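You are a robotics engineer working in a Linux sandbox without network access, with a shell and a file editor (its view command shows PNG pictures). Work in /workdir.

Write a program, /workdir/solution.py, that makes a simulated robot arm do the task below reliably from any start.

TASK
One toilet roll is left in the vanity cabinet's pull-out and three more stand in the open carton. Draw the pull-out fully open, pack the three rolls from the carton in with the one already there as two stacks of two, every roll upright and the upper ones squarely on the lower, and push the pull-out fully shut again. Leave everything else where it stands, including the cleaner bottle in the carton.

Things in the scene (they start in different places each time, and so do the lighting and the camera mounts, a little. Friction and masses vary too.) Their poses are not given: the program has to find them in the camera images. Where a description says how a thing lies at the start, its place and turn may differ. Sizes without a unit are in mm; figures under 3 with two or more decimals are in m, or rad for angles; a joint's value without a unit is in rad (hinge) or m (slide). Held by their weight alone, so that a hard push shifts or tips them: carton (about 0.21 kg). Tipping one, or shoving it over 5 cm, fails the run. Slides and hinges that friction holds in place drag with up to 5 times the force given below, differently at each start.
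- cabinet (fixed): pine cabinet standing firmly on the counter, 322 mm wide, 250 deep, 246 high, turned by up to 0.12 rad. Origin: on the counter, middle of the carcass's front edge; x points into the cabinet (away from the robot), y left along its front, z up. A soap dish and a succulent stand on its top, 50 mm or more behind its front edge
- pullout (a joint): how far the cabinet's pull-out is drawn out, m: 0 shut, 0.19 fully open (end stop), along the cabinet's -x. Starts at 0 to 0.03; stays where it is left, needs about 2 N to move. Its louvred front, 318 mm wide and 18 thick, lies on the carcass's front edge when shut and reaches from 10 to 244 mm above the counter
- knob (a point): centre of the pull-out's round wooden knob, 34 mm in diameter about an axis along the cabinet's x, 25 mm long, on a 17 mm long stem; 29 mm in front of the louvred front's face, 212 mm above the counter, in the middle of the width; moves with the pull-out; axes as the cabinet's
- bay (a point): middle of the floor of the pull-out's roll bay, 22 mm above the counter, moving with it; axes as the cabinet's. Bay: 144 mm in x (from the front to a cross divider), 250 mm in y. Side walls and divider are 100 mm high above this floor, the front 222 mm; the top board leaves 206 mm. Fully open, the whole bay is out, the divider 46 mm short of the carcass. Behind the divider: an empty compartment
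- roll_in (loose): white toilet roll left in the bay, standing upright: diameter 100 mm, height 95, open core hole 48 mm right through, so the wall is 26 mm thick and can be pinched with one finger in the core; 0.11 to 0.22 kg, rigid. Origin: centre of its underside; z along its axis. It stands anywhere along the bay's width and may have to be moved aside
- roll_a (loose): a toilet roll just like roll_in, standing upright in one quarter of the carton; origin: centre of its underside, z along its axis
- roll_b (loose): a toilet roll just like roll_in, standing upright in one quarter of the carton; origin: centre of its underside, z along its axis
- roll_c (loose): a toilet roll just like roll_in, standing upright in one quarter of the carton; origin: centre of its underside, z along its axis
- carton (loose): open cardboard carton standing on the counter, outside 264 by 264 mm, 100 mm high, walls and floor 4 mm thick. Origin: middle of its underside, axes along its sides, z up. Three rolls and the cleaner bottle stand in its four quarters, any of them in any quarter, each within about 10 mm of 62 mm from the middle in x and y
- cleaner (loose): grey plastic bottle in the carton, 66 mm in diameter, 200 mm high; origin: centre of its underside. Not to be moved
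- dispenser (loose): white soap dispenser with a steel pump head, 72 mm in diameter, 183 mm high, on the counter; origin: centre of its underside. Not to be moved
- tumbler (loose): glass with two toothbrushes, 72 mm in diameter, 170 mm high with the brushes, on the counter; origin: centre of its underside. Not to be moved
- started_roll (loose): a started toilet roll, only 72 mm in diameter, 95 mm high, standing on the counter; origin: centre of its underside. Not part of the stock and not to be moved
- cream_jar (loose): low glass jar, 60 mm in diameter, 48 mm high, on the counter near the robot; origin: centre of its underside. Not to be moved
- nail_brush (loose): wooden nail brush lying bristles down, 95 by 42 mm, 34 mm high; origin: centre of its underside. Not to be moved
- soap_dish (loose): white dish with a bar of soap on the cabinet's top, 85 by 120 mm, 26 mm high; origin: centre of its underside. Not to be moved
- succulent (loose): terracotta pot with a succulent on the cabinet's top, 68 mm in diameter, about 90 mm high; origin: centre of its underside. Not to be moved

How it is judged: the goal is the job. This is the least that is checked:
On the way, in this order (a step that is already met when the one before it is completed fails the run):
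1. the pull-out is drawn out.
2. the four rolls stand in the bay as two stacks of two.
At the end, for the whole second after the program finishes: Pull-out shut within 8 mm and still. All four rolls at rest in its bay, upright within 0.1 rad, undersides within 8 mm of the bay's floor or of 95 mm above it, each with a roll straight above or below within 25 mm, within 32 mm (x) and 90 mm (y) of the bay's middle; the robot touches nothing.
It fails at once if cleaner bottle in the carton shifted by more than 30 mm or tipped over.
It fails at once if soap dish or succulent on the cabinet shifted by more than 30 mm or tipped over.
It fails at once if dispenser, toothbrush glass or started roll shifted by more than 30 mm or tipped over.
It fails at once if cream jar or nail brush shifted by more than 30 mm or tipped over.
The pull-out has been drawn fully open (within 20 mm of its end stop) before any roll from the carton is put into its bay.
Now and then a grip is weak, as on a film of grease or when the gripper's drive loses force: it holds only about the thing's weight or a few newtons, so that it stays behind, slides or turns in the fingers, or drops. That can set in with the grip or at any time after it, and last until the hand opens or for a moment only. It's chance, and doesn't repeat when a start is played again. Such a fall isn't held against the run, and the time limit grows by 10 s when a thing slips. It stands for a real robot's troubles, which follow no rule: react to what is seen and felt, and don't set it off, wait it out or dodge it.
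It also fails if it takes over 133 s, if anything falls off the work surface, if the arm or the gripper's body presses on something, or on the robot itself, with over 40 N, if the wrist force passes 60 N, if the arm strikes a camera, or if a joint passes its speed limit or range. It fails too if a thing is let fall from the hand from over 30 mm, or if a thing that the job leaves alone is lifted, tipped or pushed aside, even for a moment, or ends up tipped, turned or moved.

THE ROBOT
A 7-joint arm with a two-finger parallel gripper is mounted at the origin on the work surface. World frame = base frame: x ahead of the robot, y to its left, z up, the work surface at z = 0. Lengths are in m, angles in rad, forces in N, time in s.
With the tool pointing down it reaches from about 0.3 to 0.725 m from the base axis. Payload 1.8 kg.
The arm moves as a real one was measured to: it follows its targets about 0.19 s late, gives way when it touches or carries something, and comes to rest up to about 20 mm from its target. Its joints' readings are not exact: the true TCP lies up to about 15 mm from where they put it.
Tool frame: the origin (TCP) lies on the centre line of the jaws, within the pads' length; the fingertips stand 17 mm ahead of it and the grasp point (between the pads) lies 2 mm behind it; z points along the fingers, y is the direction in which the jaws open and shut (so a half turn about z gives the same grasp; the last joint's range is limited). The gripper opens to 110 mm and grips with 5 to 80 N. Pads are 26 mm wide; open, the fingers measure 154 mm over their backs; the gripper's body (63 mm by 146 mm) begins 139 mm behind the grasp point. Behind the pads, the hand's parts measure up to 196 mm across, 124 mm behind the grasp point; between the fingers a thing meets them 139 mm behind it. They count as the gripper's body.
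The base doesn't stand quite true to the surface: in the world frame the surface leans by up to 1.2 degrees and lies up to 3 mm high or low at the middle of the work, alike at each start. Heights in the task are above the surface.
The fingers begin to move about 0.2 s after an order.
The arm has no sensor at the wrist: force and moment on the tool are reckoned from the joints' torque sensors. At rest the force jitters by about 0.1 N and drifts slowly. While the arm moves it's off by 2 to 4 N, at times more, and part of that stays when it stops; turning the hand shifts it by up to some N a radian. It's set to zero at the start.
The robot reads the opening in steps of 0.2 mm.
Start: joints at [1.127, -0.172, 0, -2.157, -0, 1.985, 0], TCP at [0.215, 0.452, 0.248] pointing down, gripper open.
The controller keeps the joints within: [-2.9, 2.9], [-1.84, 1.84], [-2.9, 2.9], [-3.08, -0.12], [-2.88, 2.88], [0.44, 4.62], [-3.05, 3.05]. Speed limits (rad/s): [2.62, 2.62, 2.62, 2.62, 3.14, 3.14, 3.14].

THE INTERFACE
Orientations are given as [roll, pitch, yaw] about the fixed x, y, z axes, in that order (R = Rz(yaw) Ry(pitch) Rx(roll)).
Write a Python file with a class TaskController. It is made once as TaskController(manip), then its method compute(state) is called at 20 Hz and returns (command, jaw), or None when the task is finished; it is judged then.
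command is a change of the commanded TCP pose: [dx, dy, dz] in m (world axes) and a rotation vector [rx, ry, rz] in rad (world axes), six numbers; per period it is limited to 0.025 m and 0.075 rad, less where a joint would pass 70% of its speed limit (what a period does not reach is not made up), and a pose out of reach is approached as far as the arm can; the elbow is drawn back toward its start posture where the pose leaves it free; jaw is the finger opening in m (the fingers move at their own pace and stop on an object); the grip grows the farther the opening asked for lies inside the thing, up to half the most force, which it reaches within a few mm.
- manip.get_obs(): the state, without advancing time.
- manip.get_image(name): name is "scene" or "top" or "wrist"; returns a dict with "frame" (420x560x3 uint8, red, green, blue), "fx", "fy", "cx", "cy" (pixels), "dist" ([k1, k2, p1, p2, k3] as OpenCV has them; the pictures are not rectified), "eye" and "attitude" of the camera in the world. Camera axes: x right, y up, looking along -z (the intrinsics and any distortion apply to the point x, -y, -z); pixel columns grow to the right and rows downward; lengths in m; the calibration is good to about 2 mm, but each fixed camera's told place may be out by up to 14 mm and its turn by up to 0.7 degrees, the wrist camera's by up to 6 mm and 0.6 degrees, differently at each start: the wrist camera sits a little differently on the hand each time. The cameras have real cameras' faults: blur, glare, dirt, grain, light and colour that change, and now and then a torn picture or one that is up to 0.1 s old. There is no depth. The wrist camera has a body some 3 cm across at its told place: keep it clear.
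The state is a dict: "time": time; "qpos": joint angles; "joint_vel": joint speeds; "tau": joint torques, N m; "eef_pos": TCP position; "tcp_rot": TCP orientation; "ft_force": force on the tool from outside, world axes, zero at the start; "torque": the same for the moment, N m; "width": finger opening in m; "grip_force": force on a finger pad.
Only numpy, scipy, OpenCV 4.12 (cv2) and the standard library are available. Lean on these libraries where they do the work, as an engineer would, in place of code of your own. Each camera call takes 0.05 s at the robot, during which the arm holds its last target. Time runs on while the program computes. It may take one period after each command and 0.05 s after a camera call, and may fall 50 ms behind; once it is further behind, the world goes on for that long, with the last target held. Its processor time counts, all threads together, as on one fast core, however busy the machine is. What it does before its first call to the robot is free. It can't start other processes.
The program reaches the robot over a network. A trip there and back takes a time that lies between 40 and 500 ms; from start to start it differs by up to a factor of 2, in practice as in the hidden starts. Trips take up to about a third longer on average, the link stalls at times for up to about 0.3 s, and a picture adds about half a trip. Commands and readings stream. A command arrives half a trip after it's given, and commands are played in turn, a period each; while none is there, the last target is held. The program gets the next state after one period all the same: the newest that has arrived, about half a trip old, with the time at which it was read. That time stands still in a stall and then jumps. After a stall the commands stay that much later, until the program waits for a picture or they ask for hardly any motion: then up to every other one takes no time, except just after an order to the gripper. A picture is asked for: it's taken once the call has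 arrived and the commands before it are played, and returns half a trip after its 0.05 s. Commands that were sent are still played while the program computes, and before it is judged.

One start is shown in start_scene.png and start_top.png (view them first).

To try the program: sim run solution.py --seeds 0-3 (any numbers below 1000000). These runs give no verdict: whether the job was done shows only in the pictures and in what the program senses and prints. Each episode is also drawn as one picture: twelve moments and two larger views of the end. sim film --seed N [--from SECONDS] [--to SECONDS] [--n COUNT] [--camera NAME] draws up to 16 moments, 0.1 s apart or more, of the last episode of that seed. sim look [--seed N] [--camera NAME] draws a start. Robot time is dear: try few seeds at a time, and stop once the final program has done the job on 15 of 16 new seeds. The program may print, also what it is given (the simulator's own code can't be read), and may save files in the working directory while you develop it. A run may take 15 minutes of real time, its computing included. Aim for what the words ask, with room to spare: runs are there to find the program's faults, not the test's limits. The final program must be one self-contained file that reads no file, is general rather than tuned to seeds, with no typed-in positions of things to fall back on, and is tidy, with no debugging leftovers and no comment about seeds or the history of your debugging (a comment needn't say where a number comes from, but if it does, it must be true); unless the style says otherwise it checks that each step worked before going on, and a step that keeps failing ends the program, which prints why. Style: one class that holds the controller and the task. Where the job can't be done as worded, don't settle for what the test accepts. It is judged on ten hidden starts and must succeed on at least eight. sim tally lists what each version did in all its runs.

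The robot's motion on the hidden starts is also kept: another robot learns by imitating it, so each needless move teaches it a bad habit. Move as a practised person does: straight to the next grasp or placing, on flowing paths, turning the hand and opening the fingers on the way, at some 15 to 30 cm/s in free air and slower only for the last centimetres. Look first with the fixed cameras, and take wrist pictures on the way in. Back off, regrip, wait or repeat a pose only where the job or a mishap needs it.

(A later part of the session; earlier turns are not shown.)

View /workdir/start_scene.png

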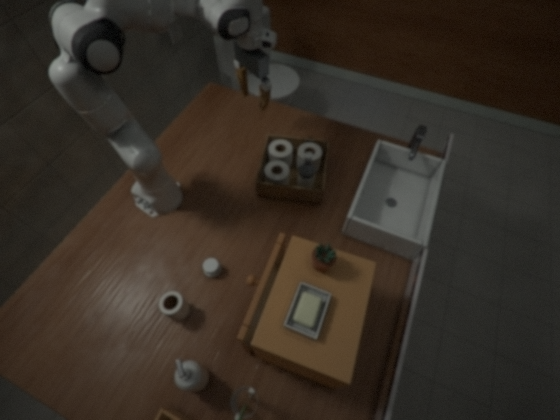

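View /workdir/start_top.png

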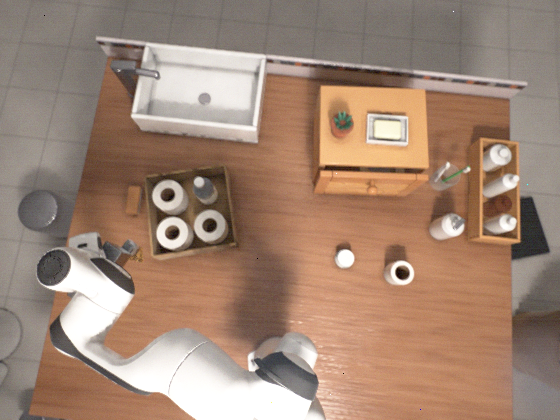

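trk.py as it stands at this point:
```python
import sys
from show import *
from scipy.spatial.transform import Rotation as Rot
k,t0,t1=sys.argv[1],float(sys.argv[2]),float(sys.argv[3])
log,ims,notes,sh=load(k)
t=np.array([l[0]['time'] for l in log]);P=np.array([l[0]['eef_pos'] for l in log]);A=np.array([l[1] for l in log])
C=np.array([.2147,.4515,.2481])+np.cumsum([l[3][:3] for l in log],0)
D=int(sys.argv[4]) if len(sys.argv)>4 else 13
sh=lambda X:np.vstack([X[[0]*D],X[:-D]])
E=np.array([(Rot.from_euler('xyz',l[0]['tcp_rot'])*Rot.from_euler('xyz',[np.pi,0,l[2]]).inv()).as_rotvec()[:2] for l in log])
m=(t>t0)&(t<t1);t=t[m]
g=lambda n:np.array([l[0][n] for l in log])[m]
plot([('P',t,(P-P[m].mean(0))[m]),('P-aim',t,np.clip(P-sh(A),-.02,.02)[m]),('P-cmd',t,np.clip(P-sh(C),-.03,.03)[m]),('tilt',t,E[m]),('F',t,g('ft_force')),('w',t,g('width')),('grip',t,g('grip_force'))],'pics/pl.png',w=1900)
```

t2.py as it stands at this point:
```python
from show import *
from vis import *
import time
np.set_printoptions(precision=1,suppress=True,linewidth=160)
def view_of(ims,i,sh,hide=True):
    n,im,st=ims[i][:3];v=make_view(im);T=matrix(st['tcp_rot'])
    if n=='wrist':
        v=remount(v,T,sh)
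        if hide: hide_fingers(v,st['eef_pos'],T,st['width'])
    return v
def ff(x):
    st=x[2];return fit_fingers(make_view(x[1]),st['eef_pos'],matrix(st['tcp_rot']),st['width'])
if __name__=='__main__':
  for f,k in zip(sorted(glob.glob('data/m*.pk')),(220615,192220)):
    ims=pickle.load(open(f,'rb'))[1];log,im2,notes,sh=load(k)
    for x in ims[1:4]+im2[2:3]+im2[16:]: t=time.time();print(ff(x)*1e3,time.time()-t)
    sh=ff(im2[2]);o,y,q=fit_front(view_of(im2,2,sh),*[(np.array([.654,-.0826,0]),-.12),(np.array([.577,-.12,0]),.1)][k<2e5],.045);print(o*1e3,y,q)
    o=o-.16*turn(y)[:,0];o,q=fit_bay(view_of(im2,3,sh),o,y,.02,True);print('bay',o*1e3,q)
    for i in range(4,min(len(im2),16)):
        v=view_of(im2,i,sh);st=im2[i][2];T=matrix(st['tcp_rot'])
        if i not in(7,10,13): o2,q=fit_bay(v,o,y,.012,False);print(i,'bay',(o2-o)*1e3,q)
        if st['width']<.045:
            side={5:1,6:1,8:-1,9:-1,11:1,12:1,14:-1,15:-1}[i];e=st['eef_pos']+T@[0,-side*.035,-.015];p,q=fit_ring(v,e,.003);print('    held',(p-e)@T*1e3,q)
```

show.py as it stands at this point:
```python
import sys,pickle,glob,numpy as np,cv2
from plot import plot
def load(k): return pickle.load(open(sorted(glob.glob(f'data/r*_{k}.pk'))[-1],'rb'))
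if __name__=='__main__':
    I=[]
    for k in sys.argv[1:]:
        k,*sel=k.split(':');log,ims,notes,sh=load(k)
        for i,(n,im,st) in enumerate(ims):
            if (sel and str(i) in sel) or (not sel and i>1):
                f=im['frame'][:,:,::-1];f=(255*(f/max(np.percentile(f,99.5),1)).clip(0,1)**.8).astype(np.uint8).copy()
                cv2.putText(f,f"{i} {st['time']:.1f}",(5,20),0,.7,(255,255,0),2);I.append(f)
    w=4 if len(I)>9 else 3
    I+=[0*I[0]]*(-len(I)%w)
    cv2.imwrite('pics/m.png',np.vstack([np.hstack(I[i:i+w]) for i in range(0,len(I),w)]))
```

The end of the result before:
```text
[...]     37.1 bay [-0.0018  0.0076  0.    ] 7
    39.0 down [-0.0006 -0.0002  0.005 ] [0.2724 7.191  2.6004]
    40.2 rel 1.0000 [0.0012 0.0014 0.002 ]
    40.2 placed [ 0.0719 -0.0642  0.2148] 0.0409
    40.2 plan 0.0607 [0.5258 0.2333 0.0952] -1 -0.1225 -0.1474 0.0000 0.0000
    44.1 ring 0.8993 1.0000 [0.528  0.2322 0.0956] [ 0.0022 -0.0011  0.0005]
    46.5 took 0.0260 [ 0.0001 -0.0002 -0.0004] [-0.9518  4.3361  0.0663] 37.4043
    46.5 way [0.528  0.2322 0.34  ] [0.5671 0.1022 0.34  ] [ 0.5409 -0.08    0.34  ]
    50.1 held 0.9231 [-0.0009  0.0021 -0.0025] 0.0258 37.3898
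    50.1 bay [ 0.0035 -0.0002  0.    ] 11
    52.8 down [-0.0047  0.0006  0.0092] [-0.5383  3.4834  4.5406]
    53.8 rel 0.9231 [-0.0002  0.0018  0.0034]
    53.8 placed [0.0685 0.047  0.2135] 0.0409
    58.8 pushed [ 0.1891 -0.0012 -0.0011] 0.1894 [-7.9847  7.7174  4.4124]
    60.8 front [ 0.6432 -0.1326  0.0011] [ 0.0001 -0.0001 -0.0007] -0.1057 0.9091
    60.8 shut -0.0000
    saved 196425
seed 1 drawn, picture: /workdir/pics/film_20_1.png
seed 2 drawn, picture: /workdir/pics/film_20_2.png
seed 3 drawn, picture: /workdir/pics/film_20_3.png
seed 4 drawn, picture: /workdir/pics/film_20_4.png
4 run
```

```bash
cd /workdir; python3 trk.py 192220 15 40; cat > t3.py <<'E'
from t2 import *
# static rolls seen from two heights, fitted for a tilt about the radial / tangential axis
def tilt(v,st,d,d2=0):
    p=st['eef_pos'];r=np.r_[p[:2]/np.hypot(*p[:2]),0];Q=Rotation.from_rotvec(d*r+d2*np.cross(UP,r)).as_matrix()
    return SimpleNamespace(**{**vars(v),'eye':p+Q@(v.eye-p),'R':Q@v.R})
import re
for k in (220615,192220,210389,223560,196425):
    log,ims,notes,sh=load(k)
    if len(sh)==3: sh=ff(ims[2])
    n=[t for _,t in notes if t.startswith('front')][0];o=np.array(re.findall(r'-?\d\.\d*',n),float);y=o[6];o=o[:3]
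    g=float([t for _,t in notes if t.startswith('gap')][0][4:])
    for d in (0,.02,.035,.05):
        o1,y1,_=fit_front(tilt(view_of(ims,2,sh),ims[2][2],d),o,y,.02)
        e=o1-(.19-g)*turn(y1)[:,0]
        b,q=fit_bay(tilt(view_of(ims,3,sh),ims[3][2],d),e,y1,.02,True);out=[(b-e)*1e3]
        for i in range(4,len(ims)-1):
            st=ims[i][2]
            if flat_distance(st['eef_pos'],b)<.2 and .17<st['eef_pos'][2]<.26 and st['width']!=.0409:
                b2,q=fit_bay(tilt(view_of(ims,i,sh),st,d),b,y1,.012,False)
                if q>6: out.append((b2-b)[:2]*1e3)
        print(k,d,round(y1,3),*out)
E
python3 t3.py
```

View /workdir/pics/pl.png

```text
220615 0 -0.126 [10.4 -4.6 -1.3] [-0.7  4.3] [-0.   1.9] [-1.2  0.6] [-2.3 -0. ]
220615 0.02 -0.122 [10.8 -2.2 -1.2] [-1.   2.2] [0.1 0.1] [-0.9  0.4] [-1.9  0.3]
220615 0.035 -0.119 [11.1 -0.2 -0.7] [-1.2  0.5] [0.4 2.1] [-0.7 -1.8] [-1.8 -2.5]
220615 0.05 -0.116 [11.2  1.5 -0.5] [-1.3 -0.8] [0.3 0.3] [-1.2 -8.1] [-2.  -5.3]
192220 0 0.116 [-5.1 -4.6 -5.5] [0.7 5.4] [-1.8  3.9] [-0.9 -0.5] [4.6 6.9]
192220 0.02 0.118 [-4.1 -2.5 -4.4] [0.2 3.2] [-2.5  3.2] [-2.5  3.3] [3.6 3.8]
192220 0.035 0.115 [-1.5  0.3 -0.7] [-0.2  1.4] [-2.4  1.2] [-1.2 -7.1] [2.9 1.2]
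192220 0.05 0.122 [-2.7  2.1 -0.4] [-0.3 -0.8] [ -1.5 -10.5] [-3. -2.] [ 2.3 -1.2]
210389 0 -0.1 [-0.8 -3.6 -3.9] [-1.   5.7] [-1.1  5.5] [-0.3  6.4]
210389 0.02 -0.096 [ 0.3 -1.1 -3.2] [-1.9  3.2] [-1.8  3.7] [-1.4  4.3]
210389 0.035 -0.094 [ 1.   0.7 -2.9] [-2.5  1.5] [-2.1  2.5] [-1.9  2.6]
210389 0.05 -0.091 [ 1.7  2.3 -1.9] [-3.1 -0.2] [-2.5  1.3] [-2.5  1.1]
223560 0 0.015 [-2.7 -4.2 -1.8] [2.2 4.4] [7.7 3.5] [2.7 3.8] [2.2 5.1]
223560 0.02 0.018 [-2.2 -1.9 -1.3] [1.7 2.6] [7.4 1.6] [2.5 2.1] [1.8 2.9]
223560 0.035 0.019 [-1.9 -0.2 -1.1] [1.4 1.1] [7.  0.4] [2.4 0.9] [1.6 1.2] [5.4 1.6]
223560 0.05 0.021 [-1.4  1.4 -0.7] [ 0.9 -0.3] [ 6.5 -0.9] [ 2.1 -0.4] [ 1.4 -0.3]
196425 0 -0.11 [ 0.2 -4.2 -1.7] [-0.7 -7. ] [-1.8  7.7] [ -3.6 -11.9]
196425 0.02 -0.103 [ 0.5 -1.5 -0.8] [-0.9 -9.6] [-2.4  1.5] [ -3.5 -10.3]
196425 0.035 -0.102 [1.  0.2 0.1] [ -1.2 -11.7] [-2.4 -1. ] [-2.5 -0.5]
196425 0.05 -0.101 [1.4 1.8 0.7] [ -1.6 -14.3] [-2.5 -3.2] [-2.8 -3.3]
```

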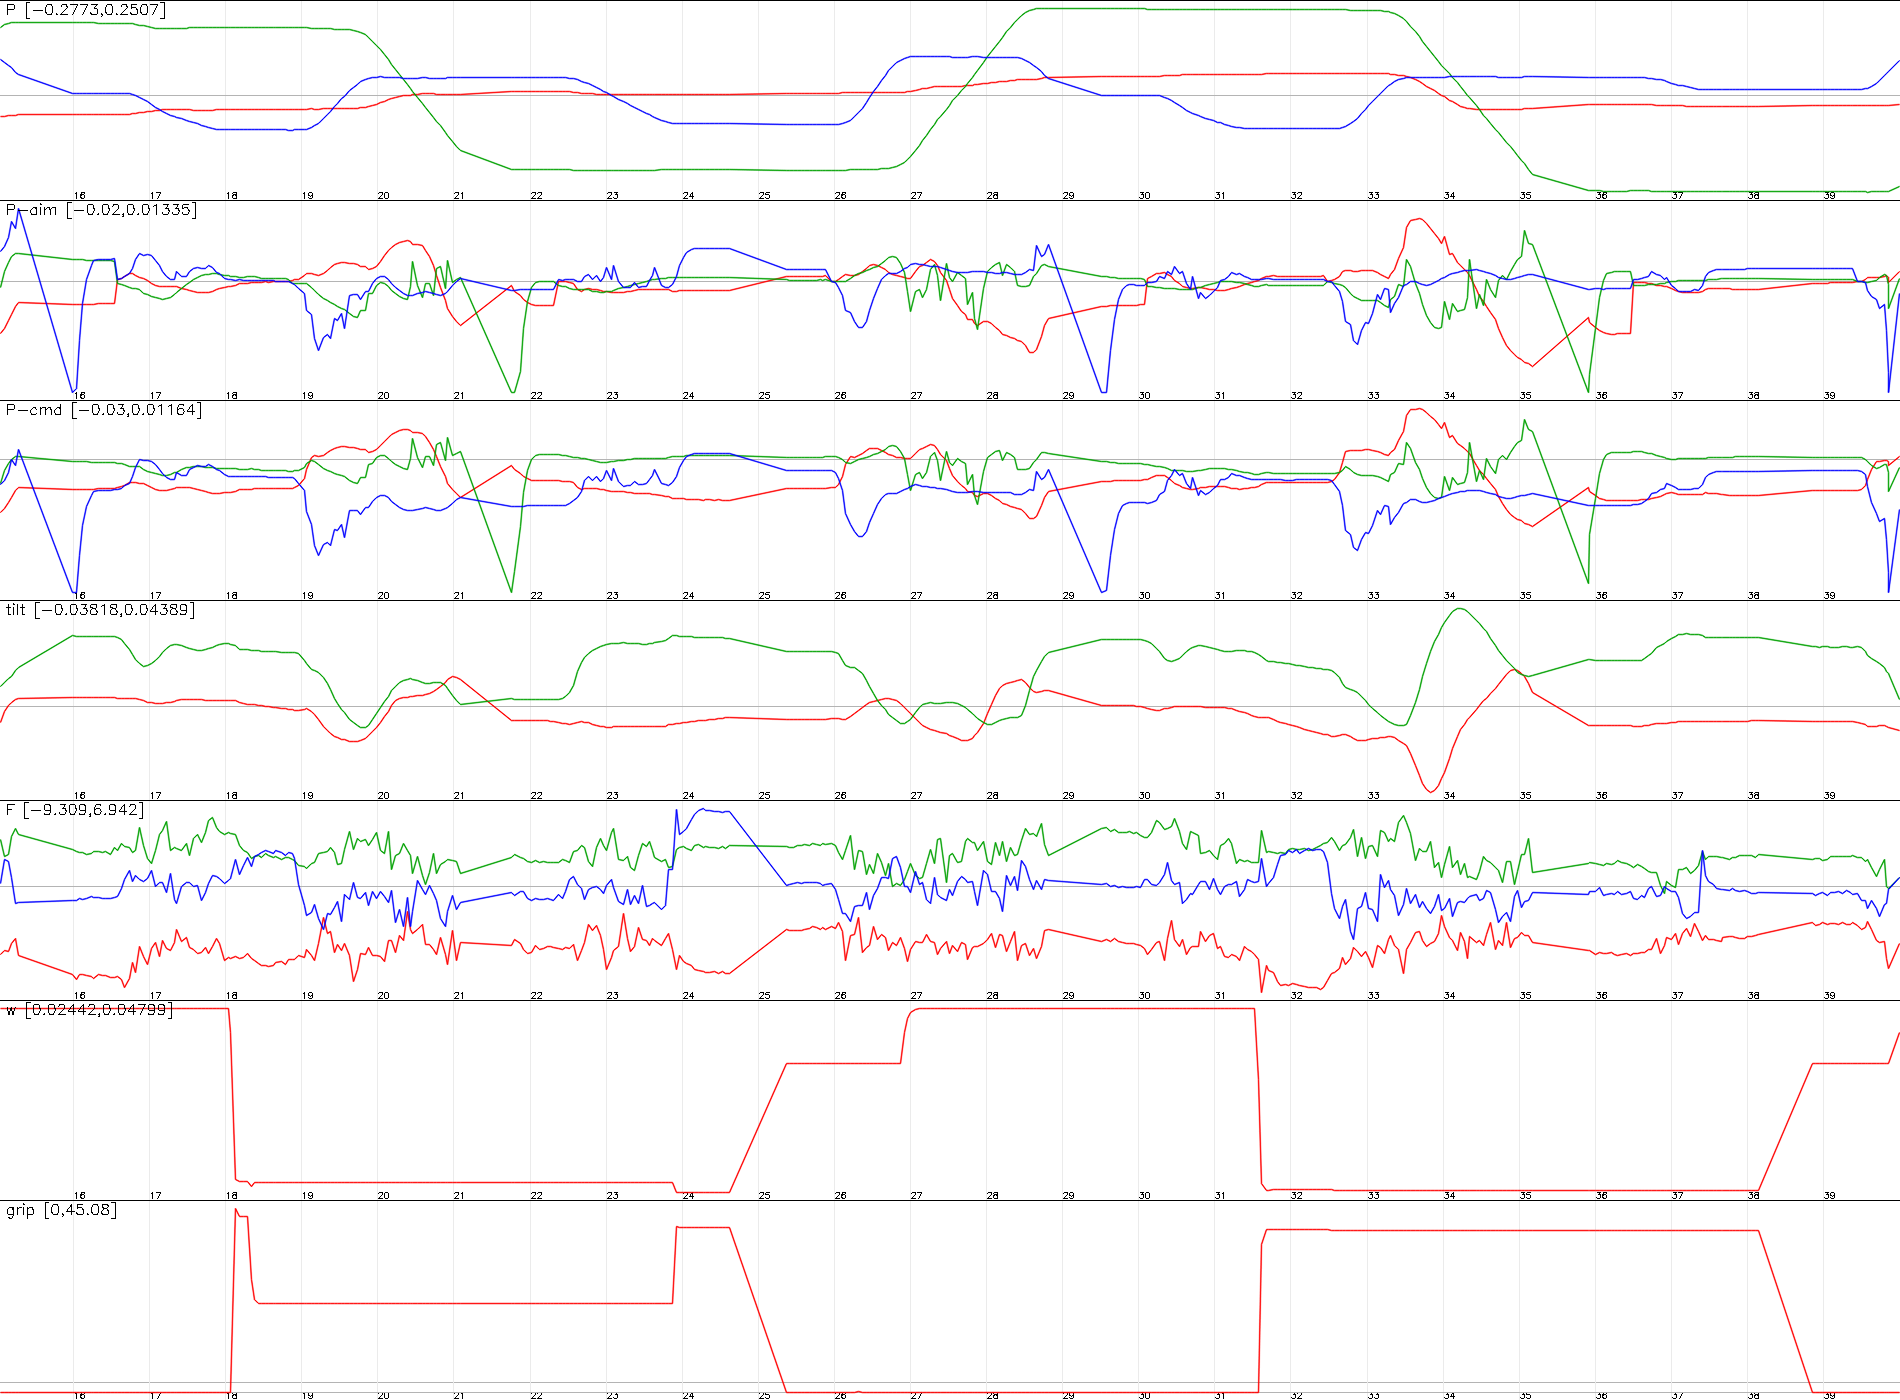

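```bash
cd /workdir; cat > vert2.py <<'E'
from show import *
import sys
np.set_printoptions(precision=1,suppress=True,linewidth=200,nanstr='  .')
zz=np.arange(.31,.08,-.02);print(zz*100)
for k in sys.argv[1:]:
    log,ims,notes,sh=load(k)
    P=np.array([l[0]['eef_pos'] for l in log]);t=np.array([l[0]['time'] for l in log])
    C=np.array([.2147,.4515,.2481])+np.cumsum([l[3][:3] for l in log],0)
    for tn,n in notes:
        if n.split()[0] in('down','knob','took'):
            e=np.searchsorted(t,tn);s=np.searchsorted(t,max(x[2]['time'] for x in ims if x[2]['time']<tn-.1))
            p,c=P[s:e],C[s:e];r=lambda X:np.hypot(X[:,0],X[:,1])
            f=lambda X,z:np.interp(z,np.minimum.accumulate(X[:,2])[::-1],r(X)[::-1],np.nan,np.nan)
            print(n[:4],f'{r(p)[-1]:.2f}',' '.join(f'{x:5.1f}' for x in (f(p,zz)-f(c,zz+.007))*1e3).replace('nan','  .'),f' end {(r(p)[-1]-r(c)[-1])*1e3:.1f} z {(p[-1,2]-c[-1,2])*1e3:.1f}')
E
python3 vert2.py 192220 210389 223560 196425 | sort
```

```text
[31. 29. 27. 25. 23. 21. 19. 17. 15. 13. 11.  9.]
down 0.45     .     .     .     .  -7.8  -7.6     .     .     .     .     .     .  end -8.4 z -0.7
down 0.46  -0.1  -0.0  -1.0  -1.6  -4.0  -6.8     .     .     .     .     .     .  end -9.5 z -2.2
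down 0.46  -1.3  -1.2  -3.0  -4.7  -5.4  -6.6     .     .     .     .     .     .  end -8.4 z 0.0
down 0.47     .     .     .     .     .     .     .     .     .     . -10.7     .  end -13.2 z 3.8
down 0.48     .     .     .     .  -5.1  -5.8  -6.6  -6.8  -7.1  -7.5  -7.9     .  end -8.0 z -2.8
down 0.51     .     .     .     .  -8.3  -7.1     .     .     .     .     .     .  end -7.4 z -2.7
down 0.52     .     .     .     .  -4.6  -6.3  -6.4  -6.8  -7.2  -7.4  -7.8     .  end -9.0 z 1.3
down 0.53  -0.4   0.4  -1.3  -2.9  -3.6  -5.8     .     .     .     .     .     .  end -9.2 z 2.7
down 0.55     .     .     .     .  -8.0  -6.8     .     .     .     .     .     .  end -6.3 z -0.1
down 0.56     .     .     .     .     .  -6.8     .     .     .     .     .     .  end -7.1 z 0.8
down 0.56   1.0   2.6   1.3   1.6   0.9  -3.0     .     .     .     .     .     .  end -7.9 z -0.7
down 0.57     .     .     .     .     .  -6.0  -6.1  -6.8  -7.3  -7.4  -7.9     .  end -7.8 z 6.4
down 0.58     .     .     .     .   1.1  -5.4  -5.2  -6.1  -6.0  -6.4  -7.1     .  end -7.2 z -2.6
knob 0.53  -3.2  -4.5  -5.6  -5.0  -5.2     .     .     .     .     .     .     .  end -5.8 z -4.0
knob 0.54  -3.3  -4.5  -5.9  -5.5  -5.0     .     .     .     .     .     .     .  end -7.1 z -4.0
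knob 0.59  -3.6  -4.7  -5.7  -5.5  -4.8     .     .     .     .     .     .     .  end -6.1 z -4.4
knob 0.61  -4.0  -3.6  -3.7  -4.0  -4.4     .     .     .     .     .     .     .  end -5.2 z -5.1
took 0.45     .     .     .     .     .     .  -4.3  -6.0  -7.1  -6.0  -6.7     .  end -6.1 z -3.3
took 0.49     .     .     .     .     .     .     .  -4.3  -6.1  -7.7  -6.7  -6.5  end -7.1 z -3.6
took 0.51     .     .     .     .     .     .     .  -4.8  -6.5  -7.7  -6.7  -6.8  end -6.3 z -3.7
took 0.51     .     .     .     .     .     .     .  -5.0  -6.6  -7.7  -6.6  -6.8  end -7.1 z -3.8
took 0.57     .     .     .     .     .     .     .  -4.5  -6.2  -7.7  -6.9  -6.6  end -6.8 z -4.1
took 0.59     .     .     .     .     .     .     .  -4.2  -5.9  -7.1  -6.2  -6.6  end -6.2 z -4.1
took 0.60     .     .     .     .     .     .     .  -4.5  -6.2  -7.3  -6.6  -6.4  end -6.7 z -4.5
took 0.60     .     .     .     .     .     .     .  -4.7  -6.0  -6.8  -6.5  -6.9  end -5.8 z -3.0
took 0.60     .     .     .     .     .     .     .  -4.9  -6.3  -7.1  -6.3  -6.5  end -6.5 z -4.5
took 0.60     .     .     .     .     .     .  -3.3  -5.2  -6.5  -7.0  -6.4  -7.0  end -6.3 z -4.4
took 0.62     .     .     .     .     .     .     .  -4.6  -6.2  -7.2  -6.4  -6.6  end -6.1 z -4.6
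took 0.68     .     .     .     .     .     .     .  -4.0  -5.1  -5.7  -5.6  -6.4  end -5.9 z -4.9
took 0.69     .     .     .     .     .     .     .  -4.4  -6.9  -8.0  -6.1  -6.9  end -5.6 z -5.2
```

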